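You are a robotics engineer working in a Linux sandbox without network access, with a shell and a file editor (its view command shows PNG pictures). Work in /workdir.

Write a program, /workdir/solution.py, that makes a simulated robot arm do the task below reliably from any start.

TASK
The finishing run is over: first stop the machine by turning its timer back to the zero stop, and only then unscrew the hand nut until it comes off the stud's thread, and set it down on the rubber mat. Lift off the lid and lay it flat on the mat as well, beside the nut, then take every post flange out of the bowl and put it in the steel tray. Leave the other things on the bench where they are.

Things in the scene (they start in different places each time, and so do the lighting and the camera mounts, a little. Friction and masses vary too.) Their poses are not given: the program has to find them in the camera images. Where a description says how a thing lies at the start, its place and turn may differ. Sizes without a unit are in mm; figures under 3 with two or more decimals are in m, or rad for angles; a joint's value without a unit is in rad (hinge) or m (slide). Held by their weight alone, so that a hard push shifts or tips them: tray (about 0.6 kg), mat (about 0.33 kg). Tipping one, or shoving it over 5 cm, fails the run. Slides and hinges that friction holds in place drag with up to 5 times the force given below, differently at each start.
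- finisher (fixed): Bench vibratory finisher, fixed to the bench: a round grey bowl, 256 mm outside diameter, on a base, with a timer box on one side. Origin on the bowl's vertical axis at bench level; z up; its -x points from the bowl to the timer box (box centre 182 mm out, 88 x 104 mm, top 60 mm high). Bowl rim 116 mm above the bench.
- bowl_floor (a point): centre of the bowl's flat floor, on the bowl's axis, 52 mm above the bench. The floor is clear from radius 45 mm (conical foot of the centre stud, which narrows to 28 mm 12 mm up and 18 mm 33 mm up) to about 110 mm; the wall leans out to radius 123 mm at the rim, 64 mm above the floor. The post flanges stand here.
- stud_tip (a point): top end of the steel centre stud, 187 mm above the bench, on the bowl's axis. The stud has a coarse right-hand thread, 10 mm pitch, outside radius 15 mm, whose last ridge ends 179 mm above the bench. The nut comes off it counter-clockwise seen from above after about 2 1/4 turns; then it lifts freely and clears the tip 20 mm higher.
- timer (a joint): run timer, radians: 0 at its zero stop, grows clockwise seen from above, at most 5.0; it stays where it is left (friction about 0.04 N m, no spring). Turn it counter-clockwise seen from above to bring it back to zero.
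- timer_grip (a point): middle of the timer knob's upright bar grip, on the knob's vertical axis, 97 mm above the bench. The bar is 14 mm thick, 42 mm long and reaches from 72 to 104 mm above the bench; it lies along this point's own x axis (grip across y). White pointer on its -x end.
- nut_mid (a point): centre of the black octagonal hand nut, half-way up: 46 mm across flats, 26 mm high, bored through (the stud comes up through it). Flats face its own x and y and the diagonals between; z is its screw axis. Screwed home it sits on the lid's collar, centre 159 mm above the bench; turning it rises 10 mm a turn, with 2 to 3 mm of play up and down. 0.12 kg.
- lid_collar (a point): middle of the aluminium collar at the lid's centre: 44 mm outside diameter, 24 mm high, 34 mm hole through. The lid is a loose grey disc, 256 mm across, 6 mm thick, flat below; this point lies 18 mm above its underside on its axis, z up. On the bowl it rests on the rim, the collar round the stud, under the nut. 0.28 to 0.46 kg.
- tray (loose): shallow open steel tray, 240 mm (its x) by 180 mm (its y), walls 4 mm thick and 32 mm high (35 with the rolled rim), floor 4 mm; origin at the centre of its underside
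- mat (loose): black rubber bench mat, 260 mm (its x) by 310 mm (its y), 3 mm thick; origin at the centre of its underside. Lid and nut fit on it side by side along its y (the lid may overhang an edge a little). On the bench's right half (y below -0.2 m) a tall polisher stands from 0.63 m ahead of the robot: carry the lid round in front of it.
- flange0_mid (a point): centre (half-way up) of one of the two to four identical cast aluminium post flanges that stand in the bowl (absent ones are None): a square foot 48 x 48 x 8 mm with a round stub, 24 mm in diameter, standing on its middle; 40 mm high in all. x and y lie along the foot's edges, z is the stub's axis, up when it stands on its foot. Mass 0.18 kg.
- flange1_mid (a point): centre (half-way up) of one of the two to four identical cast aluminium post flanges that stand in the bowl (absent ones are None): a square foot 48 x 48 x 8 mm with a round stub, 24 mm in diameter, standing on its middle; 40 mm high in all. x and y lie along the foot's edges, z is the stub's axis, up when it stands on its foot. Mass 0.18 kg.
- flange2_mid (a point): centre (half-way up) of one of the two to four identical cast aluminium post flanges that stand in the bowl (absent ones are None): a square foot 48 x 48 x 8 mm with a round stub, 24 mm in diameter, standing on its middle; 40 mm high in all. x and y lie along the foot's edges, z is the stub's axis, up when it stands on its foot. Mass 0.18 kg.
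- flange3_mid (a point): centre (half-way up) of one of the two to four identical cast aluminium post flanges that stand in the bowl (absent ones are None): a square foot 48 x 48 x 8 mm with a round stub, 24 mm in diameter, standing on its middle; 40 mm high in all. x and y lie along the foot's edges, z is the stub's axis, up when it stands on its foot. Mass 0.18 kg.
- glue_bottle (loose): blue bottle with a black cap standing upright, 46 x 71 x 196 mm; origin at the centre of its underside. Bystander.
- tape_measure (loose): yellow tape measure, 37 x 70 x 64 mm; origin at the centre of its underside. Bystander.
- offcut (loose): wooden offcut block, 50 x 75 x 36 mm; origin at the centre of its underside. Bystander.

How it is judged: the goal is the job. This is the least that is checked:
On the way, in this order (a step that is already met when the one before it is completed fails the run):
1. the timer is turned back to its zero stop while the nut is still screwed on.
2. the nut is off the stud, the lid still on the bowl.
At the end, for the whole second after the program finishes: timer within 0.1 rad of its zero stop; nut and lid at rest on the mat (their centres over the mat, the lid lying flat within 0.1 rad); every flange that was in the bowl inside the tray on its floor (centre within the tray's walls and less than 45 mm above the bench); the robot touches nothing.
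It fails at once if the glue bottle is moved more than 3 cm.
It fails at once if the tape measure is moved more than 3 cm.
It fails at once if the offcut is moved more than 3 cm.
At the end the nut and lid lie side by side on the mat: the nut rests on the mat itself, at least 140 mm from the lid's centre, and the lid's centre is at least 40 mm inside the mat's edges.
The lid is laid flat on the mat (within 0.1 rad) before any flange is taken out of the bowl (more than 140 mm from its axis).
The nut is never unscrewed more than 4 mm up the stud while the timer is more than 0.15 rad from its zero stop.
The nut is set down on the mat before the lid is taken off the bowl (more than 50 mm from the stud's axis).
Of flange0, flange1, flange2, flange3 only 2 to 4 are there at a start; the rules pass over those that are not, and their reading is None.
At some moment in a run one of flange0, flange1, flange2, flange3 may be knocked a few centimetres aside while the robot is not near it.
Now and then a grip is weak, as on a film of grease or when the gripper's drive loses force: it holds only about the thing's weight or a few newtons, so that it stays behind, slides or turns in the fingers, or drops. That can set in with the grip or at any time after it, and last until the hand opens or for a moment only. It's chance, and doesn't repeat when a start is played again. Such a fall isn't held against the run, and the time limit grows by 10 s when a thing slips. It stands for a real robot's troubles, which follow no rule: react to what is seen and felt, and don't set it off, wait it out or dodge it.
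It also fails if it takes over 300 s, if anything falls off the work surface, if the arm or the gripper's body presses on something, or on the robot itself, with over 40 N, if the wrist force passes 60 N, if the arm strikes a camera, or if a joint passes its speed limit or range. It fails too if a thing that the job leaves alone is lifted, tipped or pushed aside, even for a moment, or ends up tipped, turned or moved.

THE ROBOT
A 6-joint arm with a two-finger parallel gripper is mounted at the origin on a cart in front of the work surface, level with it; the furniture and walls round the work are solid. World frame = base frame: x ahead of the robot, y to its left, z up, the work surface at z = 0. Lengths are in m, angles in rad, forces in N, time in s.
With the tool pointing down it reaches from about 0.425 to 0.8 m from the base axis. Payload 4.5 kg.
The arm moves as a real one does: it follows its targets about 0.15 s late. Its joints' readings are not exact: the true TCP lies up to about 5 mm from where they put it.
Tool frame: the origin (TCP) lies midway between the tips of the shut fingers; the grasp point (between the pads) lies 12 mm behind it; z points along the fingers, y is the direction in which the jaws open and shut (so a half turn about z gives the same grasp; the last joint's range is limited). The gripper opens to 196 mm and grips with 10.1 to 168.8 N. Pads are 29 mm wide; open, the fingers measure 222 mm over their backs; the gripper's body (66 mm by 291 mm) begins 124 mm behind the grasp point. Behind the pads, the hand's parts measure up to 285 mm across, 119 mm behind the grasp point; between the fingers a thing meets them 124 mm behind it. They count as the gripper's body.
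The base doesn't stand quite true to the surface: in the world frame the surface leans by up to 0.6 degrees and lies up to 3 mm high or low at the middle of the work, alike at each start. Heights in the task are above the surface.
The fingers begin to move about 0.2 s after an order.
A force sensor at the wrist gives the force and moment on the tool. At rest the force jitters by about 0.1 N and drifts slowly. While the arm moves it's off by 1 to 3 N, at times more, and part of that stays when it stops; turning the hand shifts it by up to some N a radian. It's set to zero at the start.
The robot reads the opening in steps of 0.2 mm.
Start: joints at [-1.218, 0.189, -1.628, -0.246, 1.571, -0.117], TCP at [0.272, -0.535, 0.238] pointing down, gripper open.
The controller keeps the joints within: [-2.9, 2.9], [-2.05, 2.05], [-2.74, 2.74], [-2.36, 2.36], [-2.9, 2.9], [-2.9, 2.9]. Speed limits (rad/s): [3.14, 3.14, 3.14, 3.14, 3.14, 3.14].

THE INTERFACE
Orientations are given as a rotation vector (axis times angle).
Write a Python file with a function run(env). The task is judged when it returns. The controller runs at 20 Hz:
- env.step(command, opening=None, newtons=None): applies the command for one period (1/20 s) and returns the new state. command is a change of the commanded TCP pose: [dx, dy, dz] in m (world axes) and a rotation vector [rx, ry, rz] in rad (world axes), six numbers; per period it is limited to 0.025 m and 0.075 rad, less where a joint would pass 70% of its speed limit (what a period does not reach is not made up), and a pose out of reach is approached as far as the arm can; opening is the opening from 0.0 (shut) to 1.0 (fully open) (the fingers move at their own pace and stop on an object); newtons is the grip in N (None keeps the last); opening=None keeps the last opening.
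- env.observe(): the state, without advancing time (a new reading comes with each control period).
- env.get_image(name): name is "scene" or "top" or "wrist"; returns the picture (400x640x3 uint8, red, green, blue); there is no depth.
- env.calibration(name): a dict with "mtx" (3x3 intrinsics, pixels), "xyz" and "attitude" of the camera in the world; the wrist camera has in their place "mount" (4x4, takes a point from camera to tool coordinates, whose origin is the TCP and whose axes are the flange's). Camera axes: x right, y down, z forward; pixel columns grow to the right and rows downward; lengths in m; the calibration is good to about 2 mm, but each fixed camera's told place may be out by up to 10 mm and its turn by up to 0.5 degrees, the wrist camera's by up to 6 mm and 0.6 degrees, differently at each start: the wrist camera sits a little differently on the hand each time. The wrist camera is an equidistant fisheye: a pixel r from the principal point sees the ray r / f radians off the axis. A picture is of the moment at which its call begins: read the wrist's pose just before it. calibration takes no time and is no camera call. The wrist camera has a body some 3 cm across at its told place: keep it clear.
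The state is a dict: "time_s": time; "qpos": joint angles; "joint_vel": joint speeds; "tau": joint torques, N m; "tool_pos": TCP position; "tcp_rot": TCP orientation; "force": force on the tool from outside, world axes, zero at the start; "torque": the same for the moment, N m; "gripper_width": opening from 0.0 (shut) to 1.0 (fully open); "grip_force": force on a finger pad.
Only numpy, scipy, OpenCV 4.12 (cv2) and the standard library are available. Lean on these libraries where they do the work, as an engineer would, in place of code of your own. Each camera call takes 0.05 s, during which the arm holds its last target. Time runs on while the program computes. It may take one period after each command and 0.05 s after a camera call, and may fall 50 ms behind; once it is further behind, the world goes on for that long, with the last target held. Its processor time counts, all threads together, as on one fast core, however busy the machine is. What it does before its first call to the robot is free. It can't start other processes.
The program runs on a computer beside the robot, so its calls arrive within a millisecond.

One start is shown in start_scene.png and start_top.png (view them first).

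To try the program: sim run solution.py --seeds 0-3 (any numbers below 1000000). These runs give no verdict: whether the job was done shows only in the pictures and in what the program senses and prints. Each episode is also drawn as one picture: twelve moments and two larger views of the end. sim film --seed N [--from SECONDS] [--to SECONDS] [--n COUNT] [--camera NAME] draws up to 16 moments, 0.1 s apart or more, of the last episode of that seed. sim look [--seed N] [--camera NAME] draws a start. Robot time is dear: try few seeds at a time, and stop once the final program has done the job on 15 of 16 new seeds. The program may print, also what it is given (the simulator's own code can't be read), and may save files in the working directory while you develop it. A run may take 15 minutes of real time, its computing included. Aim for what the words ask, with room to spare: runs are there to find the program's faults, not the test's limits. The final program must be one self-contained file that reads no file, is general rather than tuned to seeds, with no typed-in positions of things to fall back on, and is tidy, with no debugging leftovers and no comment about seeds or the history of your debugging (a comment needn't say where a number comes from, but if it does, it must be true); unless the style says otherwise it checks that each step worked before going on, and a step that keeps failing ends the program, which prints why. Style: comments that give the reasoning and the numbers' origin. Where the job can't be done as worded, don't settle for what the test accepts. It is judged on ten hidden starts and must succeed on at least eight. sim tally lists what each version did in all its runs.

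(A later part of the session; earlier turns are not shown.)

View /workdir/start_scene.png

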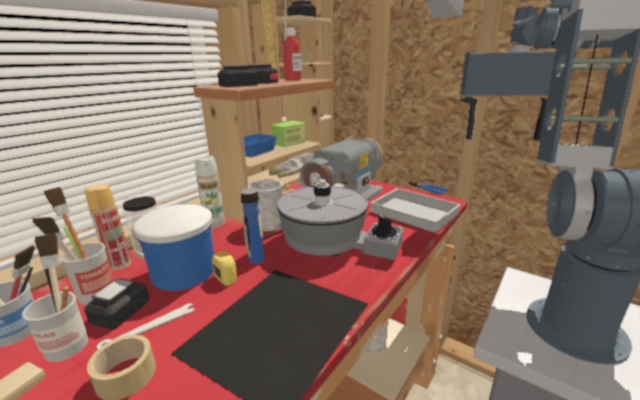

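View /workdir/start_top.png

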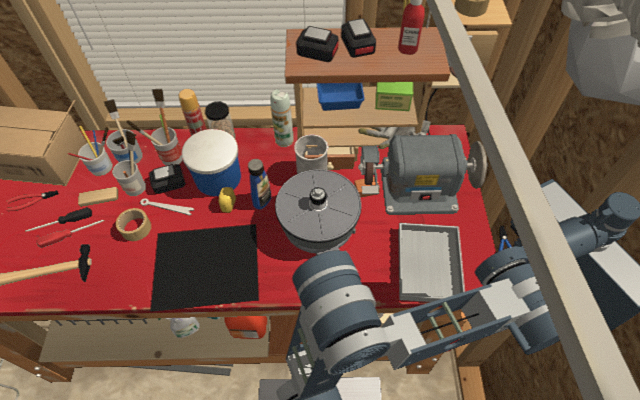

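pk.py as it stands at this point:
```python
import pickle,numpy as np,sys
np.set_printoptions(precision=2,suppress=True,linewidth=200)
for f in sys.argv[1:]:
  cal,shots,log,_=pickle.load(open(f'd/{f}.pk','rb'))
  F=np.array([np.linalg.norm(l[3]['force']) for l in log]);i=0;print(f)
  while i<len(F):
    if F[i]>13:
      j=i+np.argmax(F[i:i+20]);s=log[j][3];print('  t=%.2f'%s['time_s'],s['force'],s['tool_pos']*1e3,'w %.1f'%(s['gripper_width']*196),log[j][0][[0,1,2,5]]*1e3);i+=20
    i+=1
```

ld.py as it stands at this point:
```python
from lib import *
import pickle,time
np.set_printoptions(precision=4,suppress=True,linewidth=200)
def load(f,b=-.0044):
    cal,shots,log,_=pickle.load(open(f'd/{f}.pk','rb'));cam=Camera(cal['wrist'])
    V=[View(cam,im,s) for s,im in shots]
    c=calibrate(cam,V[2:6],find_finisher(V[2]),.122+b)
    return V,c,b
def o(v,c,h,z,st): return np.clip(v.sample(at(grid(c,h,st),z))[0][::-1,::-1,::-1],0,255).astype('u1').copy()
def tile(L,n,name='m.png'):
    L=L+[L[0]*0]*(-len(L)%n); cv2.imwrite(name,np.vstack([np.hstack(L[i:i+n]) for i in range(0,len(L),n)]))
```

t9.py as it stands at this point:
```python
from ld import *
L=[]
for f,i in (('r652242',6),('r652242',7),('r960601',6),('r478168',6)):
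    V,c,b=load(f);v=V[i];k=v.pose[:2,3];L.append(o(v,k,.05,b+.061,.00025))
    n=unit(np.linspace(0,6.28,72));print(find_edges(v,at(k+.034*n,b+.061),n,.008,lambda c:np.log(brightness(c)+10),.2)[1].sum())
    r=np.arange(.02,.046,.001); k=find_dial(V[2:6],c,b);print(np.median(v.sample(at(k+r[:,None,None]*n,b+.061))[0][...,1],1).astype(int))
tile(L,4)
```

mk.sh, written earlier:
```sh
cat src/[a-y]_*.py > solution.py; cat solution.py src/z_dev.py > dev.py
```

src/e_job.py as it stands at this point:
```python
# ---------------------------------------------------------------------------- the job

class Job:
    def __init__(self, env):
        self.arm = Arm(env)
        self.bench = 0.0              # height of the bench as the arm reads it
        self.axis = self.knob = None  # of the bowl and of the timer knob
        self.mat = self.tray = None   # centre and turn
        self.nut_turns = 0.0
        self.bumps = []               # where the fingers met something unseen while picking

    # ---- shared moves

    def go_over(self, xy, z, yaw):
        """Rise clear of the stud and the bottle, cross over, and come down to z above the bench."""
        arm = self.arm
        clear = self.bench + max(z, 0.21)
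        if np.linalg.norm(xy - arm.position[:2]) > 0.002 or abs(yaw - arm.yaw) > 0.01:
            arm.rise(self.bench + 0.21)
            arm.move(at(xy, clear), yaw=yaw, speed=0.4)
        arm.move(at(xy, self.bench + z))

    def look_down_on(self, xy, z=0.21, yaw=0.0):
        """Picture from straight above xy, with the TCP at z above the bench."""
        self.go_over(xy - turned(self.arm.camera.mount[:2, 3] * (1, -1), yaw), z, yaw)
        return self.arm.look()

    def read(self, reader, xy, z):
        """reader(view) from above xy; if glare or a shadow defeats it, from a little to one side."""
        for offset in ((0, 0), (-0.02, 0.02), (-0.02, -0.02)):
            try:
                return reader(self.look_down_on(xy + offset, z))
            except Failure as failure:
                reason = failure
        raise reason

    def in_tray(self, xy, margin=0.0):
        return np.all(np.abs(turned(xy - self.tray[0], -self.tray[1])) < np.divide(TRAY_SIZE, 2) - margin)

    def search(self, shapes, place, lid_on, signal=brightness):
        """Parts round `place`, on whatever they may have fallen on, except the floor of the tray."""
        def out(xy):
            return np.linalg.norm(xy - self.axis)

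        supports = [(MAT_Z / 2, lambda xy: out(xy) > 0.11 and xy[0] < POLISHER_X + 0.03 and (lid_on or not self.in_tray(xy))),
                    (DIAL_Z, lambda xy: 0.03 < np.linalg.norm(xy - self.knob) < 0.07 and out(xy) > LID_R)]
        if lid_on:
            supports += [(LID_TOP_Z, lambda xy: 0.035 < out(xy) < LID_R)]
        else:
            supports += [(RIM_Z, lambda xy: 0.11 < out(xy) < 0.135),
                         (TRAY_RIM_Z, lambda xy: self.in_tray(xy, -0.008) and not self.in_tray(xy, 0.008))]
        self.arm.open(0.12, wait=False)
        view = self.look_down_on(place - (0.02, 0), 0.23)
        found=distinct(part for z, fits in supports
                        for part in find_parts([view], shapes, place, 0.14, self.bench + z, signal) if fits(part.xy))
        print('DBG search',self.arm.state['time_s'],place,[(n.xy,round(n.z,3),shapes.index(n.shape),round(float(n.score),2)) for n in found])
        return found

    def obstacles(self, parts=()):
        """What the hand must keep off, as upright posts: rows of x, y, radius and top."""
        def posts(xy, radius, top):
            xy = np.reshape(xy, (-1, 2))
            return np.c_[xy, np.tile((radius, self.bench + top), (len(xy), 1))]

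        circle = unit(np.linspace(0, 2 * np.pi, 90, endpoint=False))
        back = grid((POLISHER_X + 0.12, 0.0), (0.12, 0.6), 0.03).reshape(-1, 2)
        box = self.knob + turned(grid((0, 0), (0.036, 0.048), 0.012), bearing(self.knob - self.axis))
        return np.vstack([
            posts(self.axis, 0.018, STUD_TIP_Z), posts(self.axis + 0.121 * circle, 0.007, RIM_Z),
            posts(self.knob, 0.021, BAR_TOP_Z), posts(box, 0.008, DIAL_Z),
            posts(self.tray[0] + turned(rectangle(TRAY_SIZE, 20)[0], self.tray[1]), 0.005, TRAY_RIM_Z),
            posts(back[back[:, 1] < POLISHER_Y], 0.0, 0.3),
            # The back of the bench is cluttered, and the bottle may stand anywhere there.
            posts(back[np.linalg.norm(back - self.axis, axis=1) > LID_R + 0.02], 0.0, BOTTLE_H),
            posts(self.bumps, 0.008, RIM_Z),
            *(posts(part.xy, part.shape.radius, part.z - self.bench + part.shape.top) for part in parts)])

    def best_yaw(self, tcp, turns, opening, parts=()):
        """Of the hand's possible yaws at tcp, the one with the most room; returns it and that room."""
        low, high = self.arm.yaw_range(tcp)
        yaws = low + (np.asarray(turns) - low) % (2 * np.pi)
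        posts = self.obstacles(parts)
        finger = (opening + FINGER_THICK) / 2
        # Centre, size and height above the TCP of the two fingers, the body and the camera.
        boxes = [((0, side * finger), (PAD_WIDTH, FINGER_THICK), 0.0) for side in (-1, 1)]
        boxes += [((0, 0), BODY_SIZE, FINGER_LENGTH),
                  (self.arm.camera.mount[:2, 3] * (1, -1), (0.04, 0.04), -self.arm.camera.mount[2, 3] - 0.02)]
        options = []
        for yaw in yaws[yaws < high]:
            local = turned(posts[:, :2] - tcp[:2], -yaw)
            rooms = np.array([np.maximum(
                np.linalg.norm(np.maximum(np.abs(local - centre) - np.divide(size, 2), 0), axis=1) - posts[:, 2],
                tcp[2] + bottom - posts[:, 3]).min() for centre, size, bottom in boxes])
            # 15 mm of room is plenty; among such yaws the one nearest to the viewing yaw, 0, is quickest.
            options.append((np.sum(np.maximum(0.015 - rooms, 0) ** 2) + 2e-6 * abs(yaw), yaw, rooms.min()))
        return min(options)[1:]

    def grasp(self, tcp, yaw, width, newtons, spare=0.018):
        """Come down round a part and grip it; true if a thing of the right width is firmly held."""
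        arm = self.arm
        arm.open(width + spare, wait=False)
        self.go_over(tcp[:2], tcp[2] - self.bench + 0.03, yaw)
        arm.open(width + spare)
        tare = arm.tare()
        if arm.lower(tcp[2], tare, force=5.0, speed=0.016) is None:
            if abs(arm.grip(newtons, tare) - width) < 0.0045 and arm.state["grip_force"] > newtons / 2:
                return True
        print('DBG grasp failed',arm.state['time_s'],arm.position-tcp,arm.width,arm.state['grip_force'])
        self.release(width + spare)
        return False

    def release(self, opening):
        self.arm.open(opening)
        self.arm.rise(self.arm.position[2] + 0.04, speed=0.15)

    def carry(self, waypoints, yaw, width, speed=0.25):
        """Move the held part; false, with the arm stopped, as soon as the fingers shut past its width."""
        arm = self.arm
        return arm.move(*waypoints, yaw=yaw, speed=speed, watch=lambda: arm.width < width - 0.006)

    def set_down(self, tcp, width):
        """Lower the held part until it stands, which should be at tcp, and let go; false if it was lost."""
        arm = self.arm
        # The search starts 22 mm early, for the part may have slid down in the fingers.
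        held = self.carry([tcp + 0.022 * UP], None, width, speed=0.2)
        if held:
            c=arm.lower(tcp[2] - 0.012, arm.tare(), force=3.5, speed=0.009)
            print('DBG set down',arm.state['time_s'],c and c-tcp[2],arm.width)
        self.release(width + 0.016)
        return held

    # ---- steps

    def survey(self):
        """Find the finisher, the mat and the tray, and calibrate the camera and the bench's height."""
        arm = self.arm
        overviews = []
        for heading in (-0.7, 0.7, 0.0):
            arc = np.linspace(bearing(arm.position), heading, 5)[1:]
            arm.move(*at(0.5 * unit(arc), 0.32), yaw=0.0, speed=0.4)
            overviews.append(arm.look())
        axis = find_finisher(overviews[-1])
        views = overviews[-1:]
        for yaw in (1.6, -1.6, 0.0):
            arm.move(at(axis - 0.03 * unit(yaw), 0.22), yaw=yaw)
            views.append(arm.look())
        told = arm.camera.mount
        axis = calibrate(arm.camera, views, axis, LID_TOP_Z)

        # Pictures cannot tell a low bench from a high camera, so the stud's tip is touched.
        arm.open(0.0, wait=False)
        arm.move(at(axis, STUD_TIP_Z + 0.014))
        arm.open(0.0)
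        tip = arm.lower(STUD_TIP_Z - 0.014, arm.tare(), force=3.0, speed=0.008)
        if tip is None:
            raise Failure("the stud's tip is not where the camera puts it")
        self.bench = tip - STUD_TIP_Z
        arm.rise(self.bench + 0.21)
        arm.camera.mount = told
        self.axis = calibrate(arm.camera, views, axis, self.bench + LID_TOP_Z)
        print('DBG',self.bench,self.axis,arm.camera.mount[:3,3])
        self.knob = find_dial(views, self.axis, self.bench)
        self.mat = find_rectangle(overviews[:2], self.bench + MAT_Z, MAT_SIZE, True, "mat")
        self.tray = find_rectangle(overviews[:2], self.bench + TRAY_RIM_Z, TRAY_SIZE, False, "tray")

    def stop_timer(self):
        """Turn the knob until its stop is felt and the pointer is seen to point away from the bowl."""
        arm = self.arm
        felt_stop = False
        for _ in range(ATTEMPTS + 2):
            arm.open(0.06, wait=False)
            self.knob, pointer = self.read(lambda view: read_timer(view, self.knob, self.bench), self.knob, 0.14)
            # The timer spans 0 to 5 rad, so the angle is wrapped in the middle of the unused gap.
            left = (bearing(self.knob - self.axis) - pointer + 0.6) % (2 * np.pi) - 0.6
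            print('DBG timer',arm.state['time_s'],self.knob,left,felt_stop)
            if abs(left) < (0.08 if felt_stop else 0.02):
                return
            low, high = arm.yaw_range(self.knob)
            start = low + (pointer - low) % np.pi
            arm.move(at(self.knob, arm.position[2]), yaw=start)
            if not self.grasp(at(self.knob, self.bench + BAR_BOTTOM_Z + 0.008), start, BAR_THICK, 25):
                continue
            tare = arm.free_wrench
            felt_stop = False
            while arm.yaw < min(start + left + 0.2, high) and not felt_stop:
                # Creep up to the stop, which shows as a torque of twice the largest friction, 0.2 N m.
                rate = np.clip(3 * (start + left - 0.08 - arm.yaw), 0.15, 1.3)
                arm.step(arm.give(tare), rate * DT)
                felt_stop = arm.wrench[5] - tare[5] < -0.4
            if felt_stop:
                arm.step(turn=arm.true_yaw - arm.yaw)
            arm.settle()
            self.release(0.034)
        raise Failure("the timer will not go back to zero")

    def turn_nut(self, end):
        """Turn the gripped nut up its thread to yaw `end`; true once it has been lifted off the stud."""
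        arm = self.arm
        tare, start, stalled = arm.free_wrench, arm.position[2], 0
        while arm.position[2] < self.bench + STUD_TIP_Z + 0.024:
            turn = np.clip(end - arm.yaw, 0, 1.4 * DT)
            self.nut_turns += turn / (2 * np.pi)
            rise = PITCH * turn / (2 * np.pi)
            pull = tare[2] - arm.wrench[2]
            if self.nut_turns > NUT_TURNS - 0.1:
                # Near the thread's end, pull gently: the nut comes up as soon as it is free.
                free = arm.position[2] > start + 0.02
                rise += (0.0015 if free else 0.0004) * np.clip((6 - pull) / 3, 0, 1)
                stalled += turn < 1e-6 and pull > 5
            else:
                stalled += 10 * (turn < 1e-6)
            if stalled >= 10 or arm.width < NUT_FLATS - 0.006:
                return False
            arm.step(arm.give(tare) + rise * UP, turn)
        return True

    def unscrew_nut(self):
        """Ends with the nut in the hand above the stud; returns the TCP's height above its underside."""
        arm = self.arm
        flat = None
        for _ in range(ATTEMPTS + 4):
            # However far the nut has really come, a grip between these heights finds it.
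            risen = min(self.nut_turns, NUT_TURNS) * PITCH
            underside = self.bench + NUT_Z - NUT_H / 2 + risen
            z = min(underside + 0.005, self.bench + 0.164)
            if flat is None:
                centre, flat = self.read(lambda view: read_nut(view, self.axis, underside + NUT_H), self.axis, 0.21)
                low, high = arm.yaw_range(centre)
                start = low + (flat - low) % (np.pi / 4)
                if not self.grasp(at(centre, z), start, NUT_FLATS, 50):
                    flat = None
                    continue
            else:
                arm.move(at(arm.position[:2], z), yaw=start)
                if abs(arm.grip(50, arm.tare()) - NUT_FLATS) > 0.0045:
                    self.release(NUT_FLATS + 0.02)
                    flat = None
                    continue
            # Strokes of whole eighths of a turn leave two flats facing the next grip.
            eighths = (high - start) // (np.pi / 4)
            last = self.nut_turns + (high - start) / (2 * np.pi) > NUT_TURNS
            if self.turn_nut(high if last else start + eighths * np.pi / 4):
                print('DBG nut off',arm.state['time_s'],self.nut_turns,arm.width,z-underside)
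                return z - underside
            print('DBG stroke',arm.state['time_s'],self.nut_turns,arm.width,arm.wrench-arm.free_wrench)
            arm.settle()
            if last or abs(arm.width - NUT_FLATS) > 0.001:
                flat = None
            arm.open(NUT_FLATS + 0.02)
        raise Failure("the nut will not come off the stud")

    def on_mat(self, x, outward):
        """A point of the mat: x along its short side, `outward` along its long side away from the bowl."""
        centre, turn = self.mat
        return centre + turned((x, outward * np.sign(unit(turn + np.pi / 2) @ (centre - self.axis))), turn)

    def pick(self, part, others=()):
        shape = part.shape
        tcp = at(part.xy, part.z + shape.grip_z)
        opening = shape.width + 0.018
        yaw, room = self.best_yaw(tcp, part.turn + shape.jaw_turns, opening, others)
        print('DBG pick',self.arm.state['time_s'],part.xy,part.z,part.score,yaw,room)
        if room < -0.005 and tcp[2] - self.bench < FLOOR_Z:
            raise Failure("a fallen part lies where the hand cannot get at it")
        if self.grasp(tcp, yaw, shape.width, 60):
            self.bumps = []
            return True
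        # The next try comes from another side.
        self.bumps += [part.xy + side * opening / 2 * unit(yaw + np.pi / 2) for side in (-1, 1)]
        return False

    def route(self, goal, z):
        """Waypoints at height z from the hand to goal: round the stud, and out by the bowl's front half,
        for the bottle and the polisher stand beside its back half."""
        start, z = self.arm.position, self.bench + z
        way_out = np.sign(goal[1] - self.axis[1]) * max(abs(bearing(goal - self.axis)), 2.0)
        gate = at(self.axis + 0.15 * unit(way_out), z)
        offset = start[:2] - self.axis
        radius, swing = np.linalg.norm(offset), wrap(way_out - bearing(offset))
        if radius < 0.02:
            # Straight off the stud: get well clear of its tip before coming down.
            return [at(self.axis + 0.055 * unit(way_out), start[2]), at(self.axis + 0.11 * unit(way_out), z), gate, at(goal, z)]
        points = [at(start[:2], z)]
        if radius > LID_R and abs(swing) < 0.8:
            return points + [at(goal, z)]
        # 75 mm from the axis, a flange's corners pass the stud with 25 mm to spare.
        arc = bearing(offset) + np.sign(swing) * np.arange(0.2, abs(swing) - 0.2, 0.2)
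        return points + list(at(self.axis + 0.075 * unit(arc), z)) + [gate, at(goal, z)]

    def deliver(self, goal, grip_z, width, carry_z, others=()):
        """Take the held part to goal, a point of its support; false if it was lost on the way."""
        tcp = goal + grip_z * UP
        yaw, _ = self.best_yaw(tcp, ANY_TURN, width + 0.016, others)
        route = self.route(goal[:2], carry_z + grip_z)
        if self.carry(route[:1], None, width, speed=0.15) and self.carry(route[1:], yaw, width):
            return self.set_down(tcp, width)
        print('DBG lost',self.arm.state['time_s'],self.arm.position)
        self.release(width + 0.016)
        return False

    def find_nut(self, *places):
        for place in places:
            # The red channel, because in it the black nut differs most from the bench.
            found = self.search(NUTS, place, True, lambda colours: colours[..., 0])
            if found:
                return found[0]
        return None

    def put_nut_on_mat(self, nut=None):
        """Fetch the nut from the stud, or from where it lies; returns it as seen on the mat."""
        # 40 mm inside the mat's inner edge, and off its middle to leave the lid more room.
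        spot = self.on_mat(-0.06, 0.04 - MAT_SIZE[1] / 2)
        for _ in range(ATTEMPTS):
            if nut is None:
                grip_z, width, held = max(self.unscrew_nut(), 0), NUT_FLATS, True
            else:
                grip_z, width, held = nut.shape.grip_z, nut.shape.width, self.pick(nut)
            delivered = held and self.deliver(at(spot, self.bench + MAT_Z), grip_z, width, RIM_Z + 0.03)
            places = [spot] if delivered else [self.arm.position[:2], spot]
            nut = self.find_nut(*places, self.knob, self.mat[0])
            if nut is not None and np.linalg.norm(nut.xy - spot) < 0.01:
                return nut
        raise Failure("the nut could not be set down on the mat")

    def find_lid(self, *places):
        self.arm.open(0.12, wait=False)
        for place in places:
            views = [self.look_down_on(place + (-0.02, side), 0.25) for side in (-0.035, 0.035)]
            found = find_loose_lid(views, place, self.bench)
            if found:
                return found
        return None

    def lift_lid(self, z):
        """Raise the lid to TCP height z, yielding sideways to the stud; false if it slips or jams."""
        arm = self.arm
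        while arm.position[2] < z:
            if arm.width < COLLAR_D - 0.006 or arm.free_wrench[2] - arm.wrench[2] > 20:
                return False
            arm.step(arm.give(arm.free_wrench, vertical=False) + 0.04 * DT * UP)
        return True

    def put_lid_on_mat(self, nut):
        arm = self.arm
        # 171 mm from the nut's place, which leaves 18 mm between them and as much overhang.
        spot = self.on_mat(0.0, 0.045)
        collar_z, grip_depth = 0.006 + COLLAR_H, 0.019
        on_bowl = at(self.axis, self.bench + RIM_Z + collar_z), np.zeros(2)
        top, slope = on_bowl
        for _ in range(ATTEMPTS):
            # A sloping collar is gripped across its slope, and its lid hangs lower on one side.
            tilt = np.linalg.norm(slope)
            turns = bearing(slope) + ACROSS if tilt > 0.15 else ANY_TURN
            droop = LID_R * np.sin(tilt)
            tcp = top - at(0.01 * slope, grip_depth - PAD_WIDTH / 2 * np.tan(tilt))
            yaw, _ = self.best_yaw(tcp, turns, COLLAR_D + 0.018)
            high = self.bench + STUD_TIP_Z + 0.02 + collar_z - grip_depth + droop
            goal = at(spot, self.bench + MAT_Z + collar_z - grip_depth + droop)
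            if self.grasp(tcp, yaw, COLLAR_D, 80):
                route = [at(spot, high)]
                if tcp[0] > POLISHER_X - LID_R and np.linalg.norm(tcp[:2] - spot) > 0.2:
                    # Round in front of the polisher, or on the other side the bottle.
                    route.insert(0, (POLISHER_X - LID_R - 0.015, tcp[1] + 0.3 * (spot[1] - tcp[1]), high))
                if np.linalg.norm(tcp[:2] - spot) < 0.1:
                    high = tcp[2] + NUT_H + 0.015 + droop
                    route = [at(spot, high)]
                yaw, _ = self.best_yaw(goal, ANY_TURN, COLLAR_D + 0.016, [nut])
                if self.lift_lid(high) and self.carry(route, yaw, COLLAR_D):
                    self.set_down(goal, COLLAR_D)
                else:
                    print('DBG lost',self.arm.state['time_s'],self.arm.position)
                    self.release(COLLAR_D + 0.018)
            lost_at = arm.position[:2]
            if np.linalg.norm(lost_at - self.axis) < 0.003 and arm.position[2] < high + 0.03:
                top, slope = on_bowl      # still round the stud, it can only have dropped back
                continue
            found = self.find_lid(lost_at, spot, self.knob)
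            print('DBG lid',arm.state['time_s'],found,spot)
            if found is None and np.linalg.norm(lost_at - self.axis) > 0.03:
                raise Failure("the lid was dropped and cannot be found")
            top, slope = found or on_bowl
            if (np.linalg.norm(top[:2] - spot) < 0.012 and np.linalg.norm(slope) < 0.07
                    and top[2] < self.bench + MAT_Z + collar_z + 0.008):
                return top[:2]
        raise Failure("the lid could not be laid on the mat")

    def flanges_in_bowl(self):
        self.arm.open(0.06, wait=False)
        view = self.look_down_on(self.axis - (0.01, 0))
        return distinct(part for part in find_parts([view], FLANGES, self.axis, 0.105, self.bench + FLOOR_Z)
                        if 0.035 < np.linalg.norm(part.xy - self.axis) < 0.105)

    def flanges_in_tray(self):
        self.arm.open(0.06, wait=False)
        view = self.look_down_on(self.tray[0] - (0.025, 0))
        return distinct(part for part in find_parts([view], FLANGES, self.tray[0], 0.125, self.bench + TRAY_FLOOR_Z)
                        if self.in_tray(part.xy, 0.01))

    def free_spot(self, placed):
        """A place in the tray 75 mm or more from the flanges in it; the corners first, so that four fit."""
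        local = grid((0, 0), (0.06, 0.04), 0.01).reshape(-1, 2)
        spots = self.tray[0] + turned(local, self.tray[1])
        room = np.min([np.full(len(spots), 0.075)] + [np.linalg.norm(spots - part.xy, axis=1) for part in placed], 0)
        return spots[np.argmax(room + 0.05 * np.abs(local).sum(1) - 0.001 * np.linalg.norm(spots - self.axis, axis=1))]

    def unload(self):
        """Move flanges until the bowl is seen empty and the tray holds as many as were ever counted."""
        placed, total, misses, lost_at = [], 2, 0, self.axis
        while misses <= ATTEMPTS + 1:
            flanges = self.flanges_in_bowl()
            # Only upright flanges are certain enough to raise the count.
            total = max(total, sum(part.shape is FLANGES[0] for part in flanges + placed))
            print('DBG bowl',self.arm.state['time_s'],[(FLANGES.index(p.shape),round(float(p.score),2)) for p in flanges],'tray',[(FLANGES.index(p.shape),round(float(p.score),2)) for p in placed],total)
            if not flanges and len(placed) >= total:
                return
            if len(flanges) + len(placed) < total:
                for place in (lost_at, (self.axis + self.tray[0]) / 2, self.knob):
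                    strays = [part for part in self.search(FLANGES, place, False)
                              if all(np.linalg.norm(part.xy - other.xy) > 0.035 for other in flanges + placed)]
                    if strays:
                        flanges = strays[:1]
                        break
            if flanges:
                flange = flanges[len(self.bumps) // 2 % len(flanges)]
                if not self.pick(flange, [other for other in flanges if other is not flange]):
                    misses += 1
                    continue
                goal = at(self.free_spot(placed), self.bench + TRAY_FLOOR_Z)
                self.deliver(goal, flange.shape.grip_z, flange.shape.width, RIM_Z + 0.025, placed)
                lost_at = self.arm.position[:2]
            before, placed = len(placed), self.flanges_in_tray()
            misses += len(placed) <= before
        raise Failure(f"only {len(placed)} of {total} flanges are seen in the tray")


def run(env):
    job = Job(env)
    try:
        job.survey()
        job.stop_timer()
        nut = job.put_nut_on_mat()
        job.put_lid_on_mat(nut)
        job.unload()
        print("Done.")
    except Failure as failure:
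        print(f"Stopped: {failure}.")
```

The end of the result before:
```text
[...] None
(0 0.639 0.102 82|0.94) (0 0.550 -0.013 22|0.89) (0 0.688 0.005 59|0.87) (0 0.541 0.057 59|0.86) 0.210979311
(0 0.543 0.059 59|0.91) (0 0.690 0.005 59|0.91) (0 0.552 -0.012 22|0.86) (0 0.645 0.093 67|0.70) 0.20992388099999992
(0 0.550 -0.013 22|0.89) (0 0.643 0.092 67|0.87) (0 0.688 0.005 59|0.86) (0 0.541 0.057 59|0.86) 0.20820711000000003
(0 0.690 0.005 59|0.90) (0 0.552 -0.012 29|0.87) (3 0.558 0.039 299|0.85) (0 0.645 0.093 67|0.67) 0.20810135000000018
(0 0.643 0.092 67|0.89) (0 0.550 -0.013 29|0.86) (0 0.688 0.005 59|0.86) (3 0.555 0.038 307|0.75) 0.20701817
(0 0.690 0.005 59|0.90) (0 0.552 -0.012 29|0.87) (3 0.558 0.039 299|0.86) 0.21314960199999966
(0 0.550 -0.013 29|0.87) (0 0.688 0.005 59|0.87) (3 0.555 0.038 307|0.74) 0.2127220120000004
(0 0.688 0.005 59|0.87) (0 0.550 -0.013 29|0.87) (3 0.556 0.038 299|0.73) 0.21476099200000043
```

```bash
cd /workdir; python3 - <<'E'
s=open('src/e_job.py').read()
s=s.replace('''        job.put_lid_on_mat(nut)
''','''        lid = job.put_lid_on_mat(nut)
        job.check_nut(nut, lid)
''')
s=s.replace('''    def flanges_in_bowl(''','''    def check_nut(self, nut, lid):
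        """A dropped lid may have knocked the nut aside; if so it is put back."""
        now = self.find_nut(nut.xy, self.knob)
        if now is None:
            raise Failure("the nut is no longer seen beside the lid")
        if np.linalg.norm(now.xy - nut.xy) > 0.015 or np.linalg.norm(now.xy - lid) < LID_R + NUT_FLATS / 2:
            self.put_nut_on_mat(now)

    def flanges_in_bowl(''')
open('src/e_job.py','w').write(s)
E
sh mk.sh; sim run dev.py --seeds 4-6
```

```text
seed 4: ran (131.51 s, 2.16 s of it while the program computed)
  peaks (forces smoothed over 0.04 s; joint_speed as a share of its limit): {'wrist_N': 23.15, 'joint_speed': 0.54}
  printed:
    REC r952817
    DBG -0.004420953970769581 [ 0.6259 -0.0005] [ 0.0766 -0.0138 -0.251 ]
    DBG dial 0.95682080078125 0.23380135326850704
    DBG mat 1.9358273 78 [ 0.5282  0.2779 -0.01  ]
    DBG tray 1.6624343 66 [ 0.4729 -0.3333 -0.1668]
    DBG timer 19.3 [0.46   0.0734] 1.9134213190908351 False
    DBG timer 31.0 [0.46   0.0734] 0.015783569454224544 True
    DBG nut 96 0.4031393
    DBG stroke 42.3 0.750000000000001 0.045723358778625954 [ 0.7699 -0.082   1.9228  0.1307  0.0572  0.0211]
    DBG stroke 51.45 1.5 0.045723358778625954 [ 0.416   0.201   2.7362 -0.0614  0.3229  0.0089]
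    DBG nut off 62.3 2.3524854964192983 0.045723358778625954 0.0030000000000000304
    DBG set down 68.3 0.0015917854169364377 0.045723358778625954
    DBG search 71.65 [0.467  0.1636] [(array([0.467 , 0.1636]), np.float64(-0.003), 0, 0.98)]
    DBG set down 85.7667 -0.0023423027587384238 0.04305616284987277
    DBG lid fits [(np.float64(-1.3341307640075684), array([5.3011, 3.2284, 0.2689, 0.0229, 0.0113])), (np.float64(-0.44536951184272766), array([ 4.6536,  1.6258,  0.2416, -0.3943, -0.229 ])), (np.float64(-0.09395331144332886), array([ 3.6999,  2.2784,  0.9614, -0.5597, -0.7501])), (np.float64(-0.04165972024202347), array([ 4.1572,  4.4896,  1.3405, -0.5526,  0.0085]))]
    DBG lid 89.5667 (array([0.5301, 0.3228, 0.0269]), array([0.0229, 0.0113])) [0.5286 0.3229]
    DBG search 91.7167 [0.467  0.1636] [(array([0.467 , 0.1636]), np.float64(-0.003), 0, 0.99)]
    DBG bowl 93.4167 [(0, 0.93), (0, 0.9)] tray [] 2
    DBG pick 93.4167 [ 0.5509 -0.0275] 0.04757904602923042 0.9265152 0.17453292519943364 0.009632538102021884
    DBG set down 105.8 0.0028253178523854512 0.022861679389312977
    DBG bowl 112.8333 [(0, 0.91)] tray [(0, 0.75)] 2
    DBG pick 112.8333 [0.7024 0.0265] 0.04757904602923042 0.907791 0.39269908169872414 0.009000000000000008
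    DBG set down 124.6333 0.004743827922058814 0.022861679389312977
    DBG bowl 129.875 [] tray [(0, 0.74), (0, 0.73)] 2
    Done.
seed 5: ran (138.96 s, 2.11 s of it while the program computed)
  peaks (forces smoothed over 0.04 s; joint_speed as a share of its limit): {'wrist_N': 15.49, 'joint_speed': 0.52}
  printed:
    REC r652242
    DBG -0.004552375407061021 [0.6219 0.0203] [ 0.0747 -0.0144 -0.2485]
    DBG dial 0.9083147048950195 0.1819389295874175
    DBG mat 1.6188638 62 [ 0.4594 -0.3231 -0.0637]
    DBG tray 1.6648123 66 [ 0.4712  0.3267 -0.2374]
    DBG timer 19.35 [0.4444 0.0587] 3.438077145190356 False
    DBG timer 31.75 [0.4444 0.0588] 0.14858747990820342 False
    DBG timer 40.65 [0.4444 0.0588] 0.0039876481447995715 True
    DBG nut 96 0.4183774
    DBG stroke 51.9 0.7500000000000009 0.045723358778625954 [-0.3737  0.9259 -0.4147  0.3041 -0.0467  0.053 ]
    DBG stroke 61.05 1.4999999999999996 0.04553284478371501 [-1.7782 -0.8776  2.6412 -0.0985  0.2319  0.0574]
    DBG nut off 71.9 2.3397003422266973 0.045723358778625954 0.0030000000000000304
    DBG set down 78.35 0.005488232702975943 0.045723358778625954
    DBG search 81.0 [ 0.4069 -0.2046] [(array([ 0.4069, -0.2046]), np.float64(-0.003), 0, 0.98)]
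    DBG set down 94.8667 0.0042517904073326555 0.04229410687022901
    DBG lid fits [(np.float64(-0.9517913460731506), array([ 4.5851, -3.6716,  0.2315, -0.0545,  0.0308])), (np.float64(-0.36314666271209717), array([ 4.0872, -2.0302,  0.2821, -0.5913, -0.1427])), (np.float64(-0.11658895015716553), array([ 3.7591, -5.1732,  2.0691, -0.3084,  0.2238])), (np.float64(-0.12522436678409576), array([ 3.359 , -2.6582,  0.8231,  0.787 , -0.0982]))]
    DBG lid 98.6667 (array([ 0.4585, -0.3672,  0.0231]), array([-0.0545,  0.0308])) [ 0.4566 -0.3681]
    DBG search 100.5833 [ 0.4069 -0.2046] [(array([ 0.4069, -0.2046]), np.float64(-0.003), 0, 0.98)]
    DBG bowl 102.4917 [(0, 0.94), (0, 0.89)] tray [] 2
    DBG pick 102.4917 [ 0.6669 -0.0517] 0.047447624592938976 0.9355761 -1.0471975511965974 0.008012339468484009
    DBG set down 115.1333 -0.0014378484160071474 0.022861679389312977
    DBG bowl 120.1167 [(0, 0.9)] tray [(0, 0.62)] 2
    DBG pick 120.1167 [ 0.5529 -0.0202] 0.047447624592938976 0.9006238 0.5235987755982987 0.00899999999999998
    DBG set down 132.4 -0.002811230617764369 0.022861679389312977
    DBG bowl 137.3333 [] tray [(0, 0.64), (0, 0.61)] 2
    Done.
seed 6: ran (183.52 s, 3.22 s of it while the program computed)
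  peaks (forces smoothed over 0.04 s; joint_speed as a share of its limit): {'wrist_N': 21.33, 'joint_speed': 0.48}
  printed:
    REC r721186
    DBG -0.004256074212533628 [ 0.6248 -0.0169] [ 0.078 -0.016 -0.242]
    DBG dial 0.9653191093925957 0.25205007176490346
    DBG mat 1.627431 65 [ 0.467  -0.3377  0.0531]
    DBG tray 1.8601317 80 [ 0.509   0.3318 -0.0721]
    DBG timer 19.275 [ 0.4597 -0.0928] 3.7670653495423614 False
    DBG timer 30.825 [ 0.4598 -0.0928] 1.1063279478912267 False
    DBG timer 40.725 [ 0.4597 -0.0928] -0.0004517208235248482 True
    DBG nut 96 0.31496748
    DBG stroke 52.025 0.750000000000001 0.045723358778625954 [-1.8656  0.455   0.455   0.0752 -0.1056 -0.0265]
    DBG stroke 61.175 1.5 0.045723358778625954 [-1.5586 -0.5298  0.9949  0.0569  0.108  -0.0208]
    DBG nut off 72.025 2.350539512241597 0.045723358778625954 0.0030000000000000027
    DBG set down 78.525 0.005115248230109352 0.045723358778625954
    DBG search 81.225 [ 0.401  -0.2261] [(array([ 0.4025, -0.2246]), np.float64(-0.003), 0, 0.98)]
    DBG set down 95.0417 0.0038827427677320617 0.042484620865139947
    DBG lid fits [(np.float64(-1.3345375061035156), array([ 4.7164, -3.8176,  0.3148,  0.0009, -0.0022])), (np.float64(-0.4183271527290344), array([ 4.0146, -2.2322,  0.2446, -0.4334, -0.1133])), (np.float64(-0.13364022970199585), array([ 3.4908, -5.1394,  0.6784, -0.628 ,  0.1953])), (np.float64(-0.09526796638965607), array([ 3.7307, -5.4186,  1.7142,  0.0053,  0.1022]))]
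    DBG lid 98.9417 (array([ 0.4716, -0.3818,  0.0315]), array([ 0.0009, -0.0022])) [ 0.4694 -0.3827]
    DBG search 100.9 [ 0.4025 -0.2246] [(array([ 0.4025, -0.2261]), np.float64(-0.003), 0, 0.98)]
    DBG bowl 102.8083 [(0, 0.95), (0, 0.86), (0, 0.86), (0, 0.83)] tray [] 4
    DBG pick 102.8083 [ 0.5963 -0.0889] 0.04774392578746637 0.9522501 1.1344640137963138 0.00899999999999998
    DBG set down 115.6083 -0.00254861769870535 0.022861679389312977
    DBG bowl 120.6667 [(0, 0.85), (0, 0.85), (0, 0.83)] tray [(0, 0.59)] 4
    DBG pick 120.6667 [ 0.6968 -0.0424] 0.04774392578746637 0.85434467 -0.26179938779914913 0.00899999999999998
    DBG grasp failed 126.1 [0. 0. 0.] 0.023623735368956744 10.418075770139694
    DBG bowl 128.8 [(0, 0.85), (0, 0.84), (0, 0.83)] tray [(0, 0.59)] 4
    DBG pick 128.8 [0.6533 0.0626] 0.04774392578746637 0.8375836 1.1780972450961724 0.008102292063136056
    DBG set down 141.0917 -0.0005057444643207891 0.022861679389312977
    DBG bowl 146.475 [(0, 0.87), (0, 0.83)] tray [(0, 0.63), (0, 0.59)] 4
    DBG pick 146.475 [ 0.6968 -0.0424] 0.04774392578746637 0.874071 -0.26179938779914913 0.00899999999999998
    DBG set down 159.1667 -0.0025914020553623567 0.022861679389312977
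    DBG bowl 164.2667 [(0, 0.82)] tray [(0, 0.64), (0, 0.59), (0, 0.58)] 4
    DBG pick 164.2667 [0.5498 0.0116] 0.04774392578746637 0.8236743 -0.47996554429844096 0.010478720549207836
    DBG set down 176.55 -0.002256736956085661 0.022861679389312977
    DBG bowl 181.8917 [] tray [(0, 0.66), (0, 0.64), (0, 0.58), (0, 0.58)] 4
    Done.
seed 4 drawn, picture: /workdir/pics/film_14_4.png
seed 5 drawn, picture: /workdir/pics/film_14_5.png
seed 6 drawn, picture: /workdir/pics/film_14_6.png
3 run
```

View /workdir/pics/film_14_6.png

```bash
cd /workdir; cat > lg.py <<'E'
import pickle,numpy as np,sys
np.set_printoptions(precision=2,suppress=True,linewidth=200)
cal,shots,log,_=pickle.load(open(f'd/{sys.argv[1]}.pk','rb'))
for c,o,n,s in log[::int(sys.argv[4]) if len(sys.argv)>4 else 1]:
  t=s['time_s']
  if float(sys.argv[2])<t<float(sys.argv[3]): print('%.2f'%t,o,s['tool_pos']*1e3,'%.3f'%s['qpos'][5],s['force'],s['torque'][2:],'%.1f %.1f'%(s['gripper_width']*196,s['grip_force']))
E
python3 lg.py r721186 125.3 126.5; python3 pk.py r721186 r952817; cat > t9.py <<'E'
from ld import *
L=[]
V,c,b=load('r721186');L.append(o(V[-2],(.509,.332),.11,b+.012,.0004))
V,c,b=load('r652242');L.append(o(V[-2],(.471,.327),.11,b+.012,.0004))
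for v in V[11:13]: L.append(o(v,(.457,-.368),.165,b+.009,.0006))
tile(L,2)
E
python3 t9.py
```

View /workdir/m.png

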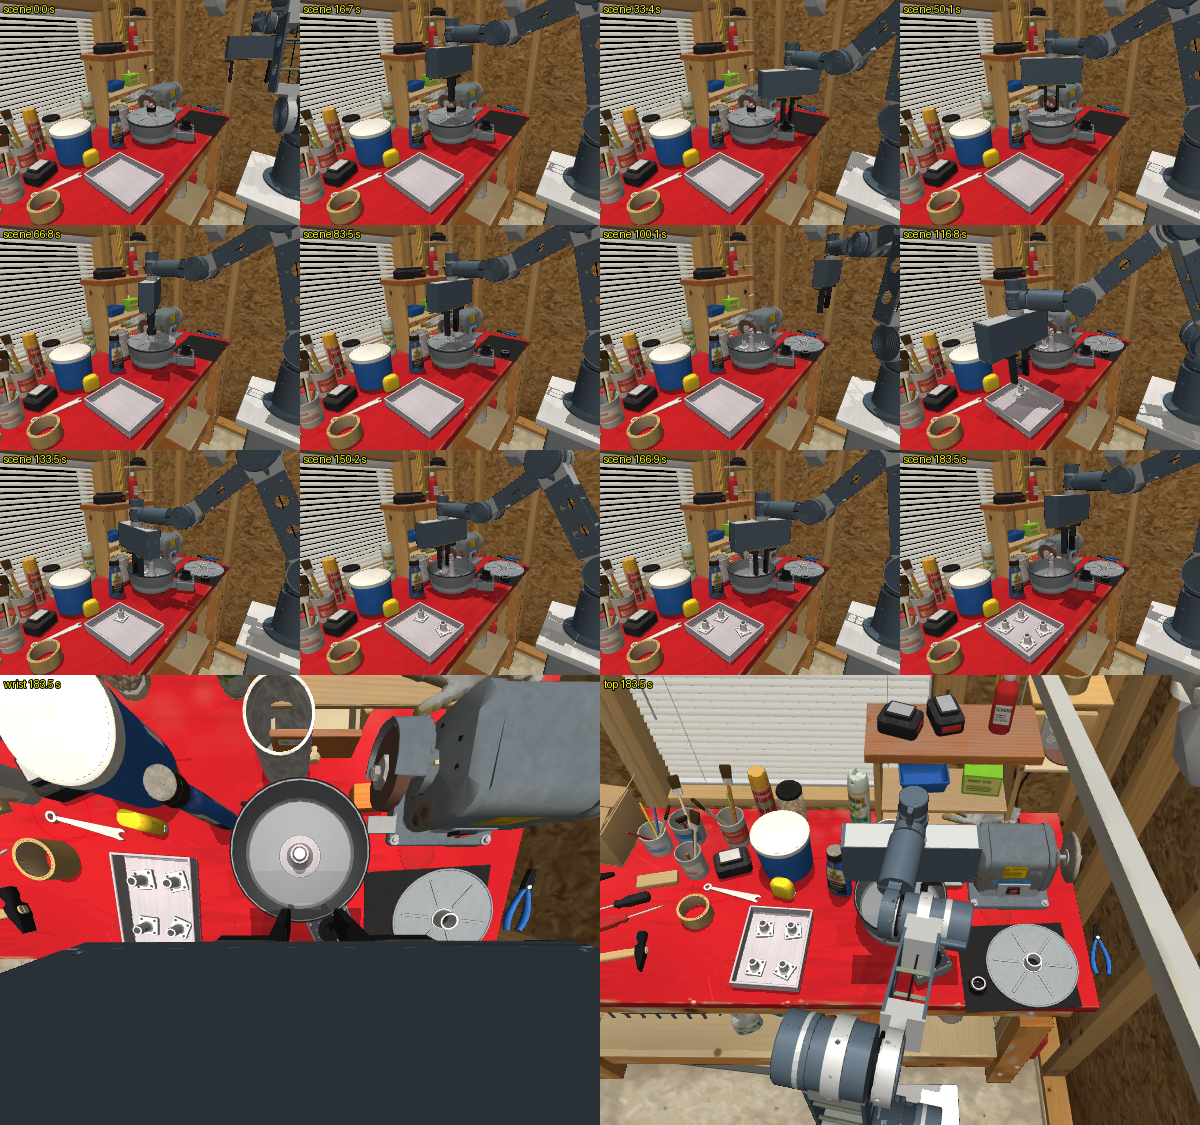

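```text
125.35 None [696.82 -42.52  69.95] 0.100 [-0.76  0.3  -0.16] [-0.04] 41.9 0.0
125.40 0.0 [696.84 -42.52  69.94] 0.100 [-0.71  0.42 -0.37] [-0.02] 41.9 0.0
125.45 None [696.85 -42.52  69.93] 0.100 [-0.76  0.27 -0.22] [-0.01] 41.9 0.0
125.50 None [696.85 -42.52  69.94] 0.100 [-0.77  0.34 -0.32] [-0.03] 41.9 0.0
125.55 None [696.85 -42.52  69.92] 0.100 [-0.68  0.4  -0.17] [-0.02] 41.9 0.0
125.60 None [696.85 -42.52  69.92] 0.100 [-0.68  0.35 -0.27] [-0.03] 37.2 0.0
125.65 None [696.86 -42.51  69.93] 0.100 [-0.67  0.3  -0.22] [-0.03] 28.4 0.0
125.70 None [696.85 -42.55  69.92] 0.100 [-0.87  0.51  0.33] [-0.03] 22.9 60.0
125.75 None [696.85 -42.54  69.92] 0.100 [-0.65  0.39  0.01] [-0.01] 22.9 60.0
125.80 None [696.85 -42.55  69.93] 0.100 [-0.78  0.39 -0.04] [-0.03] 22.9 60.0
125.85 None [696.85 -42.54  69.92] 0.100 [-0.8   0.44 -0.13] [-0.02] 22.9 60.0
125.90 None [696.85 -42.54  69.92] 0.100 [-0.57  0.45 -0.14] [-0.01] 23.4 16.0
125.95 None [696.86 -42.55  69.92] 0.100 [-0.54  0.42  0.05] [-0.03] 23.6 11.0
126.00 None [696.86 -42.55  69.93] 0.100 [-0.51  0.31  0.03] [-0.01] 23.6 10.5
126.05 None [696.85 -42.55  69.93] 0.100 [-0.5   0.32  0.  ] [-0.01] 23.6 10.4
126.10 None [696.85 -42.56  69.92] 0.100 [-0.7   0.37 -0.  ] [-0.01] 23.6 10.4
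126.15 0.21428571428571425 [696.85 -42.54  69.92] 0.100 [-0.69  0.41 -0.1 ] [-0.01] 23.6 10.4
126.20 None [696.86 -42.55  69.93] 0.100 [-0.61  0.37 -0.05] [-0.01] 23.6 10.4
126.25 None [696.86 -42.55  69.93] 0.100 [-0.69  0.39 -0.06] [-0.01] 23.6 10.4
126.30 None [696.84 -42.54  69.91] 0.100 [-0.7   0.34 -0.05] [-0.01] 23.6 10.4
126.35 None [696.84 -42.54  69.91] 0.100 [-0.66  0.31 -0.03] [-0.02] 28.4 0.0
126.40 None [696.83 -42.55  69.9 ] 0.100 [-0.86  0.35 -0.1 ] [-0.01] 36.4 0.0
126.45 None [696.82 -42.56  69.91] 0.100 [-0.79  0.05 -0.28] [-0.02] 40.0 0.0
r721186
  t=16.30 [-10.25   0.67  10.17] [624.92 -17.05 182.72] w 0.4 [0.   0.   3.34 0.  ]
  t=78.47 [-11.62   9.98  22.96] [ 401.26 -226.28    6.7 ] w 45.7 [0.   0.   3.57 0.  ]
r952817
  t=16.35 [-12.42   0.79  14.09] [626.1   -0.68 182.54] w 0.4 [0.   0.   3.58 0.  ]
  t=68.25 [-12.77  -0.82  22.71] [467.26 163.62   3.02] w 45.7 [0.   0.   3.64 0.  ]
```

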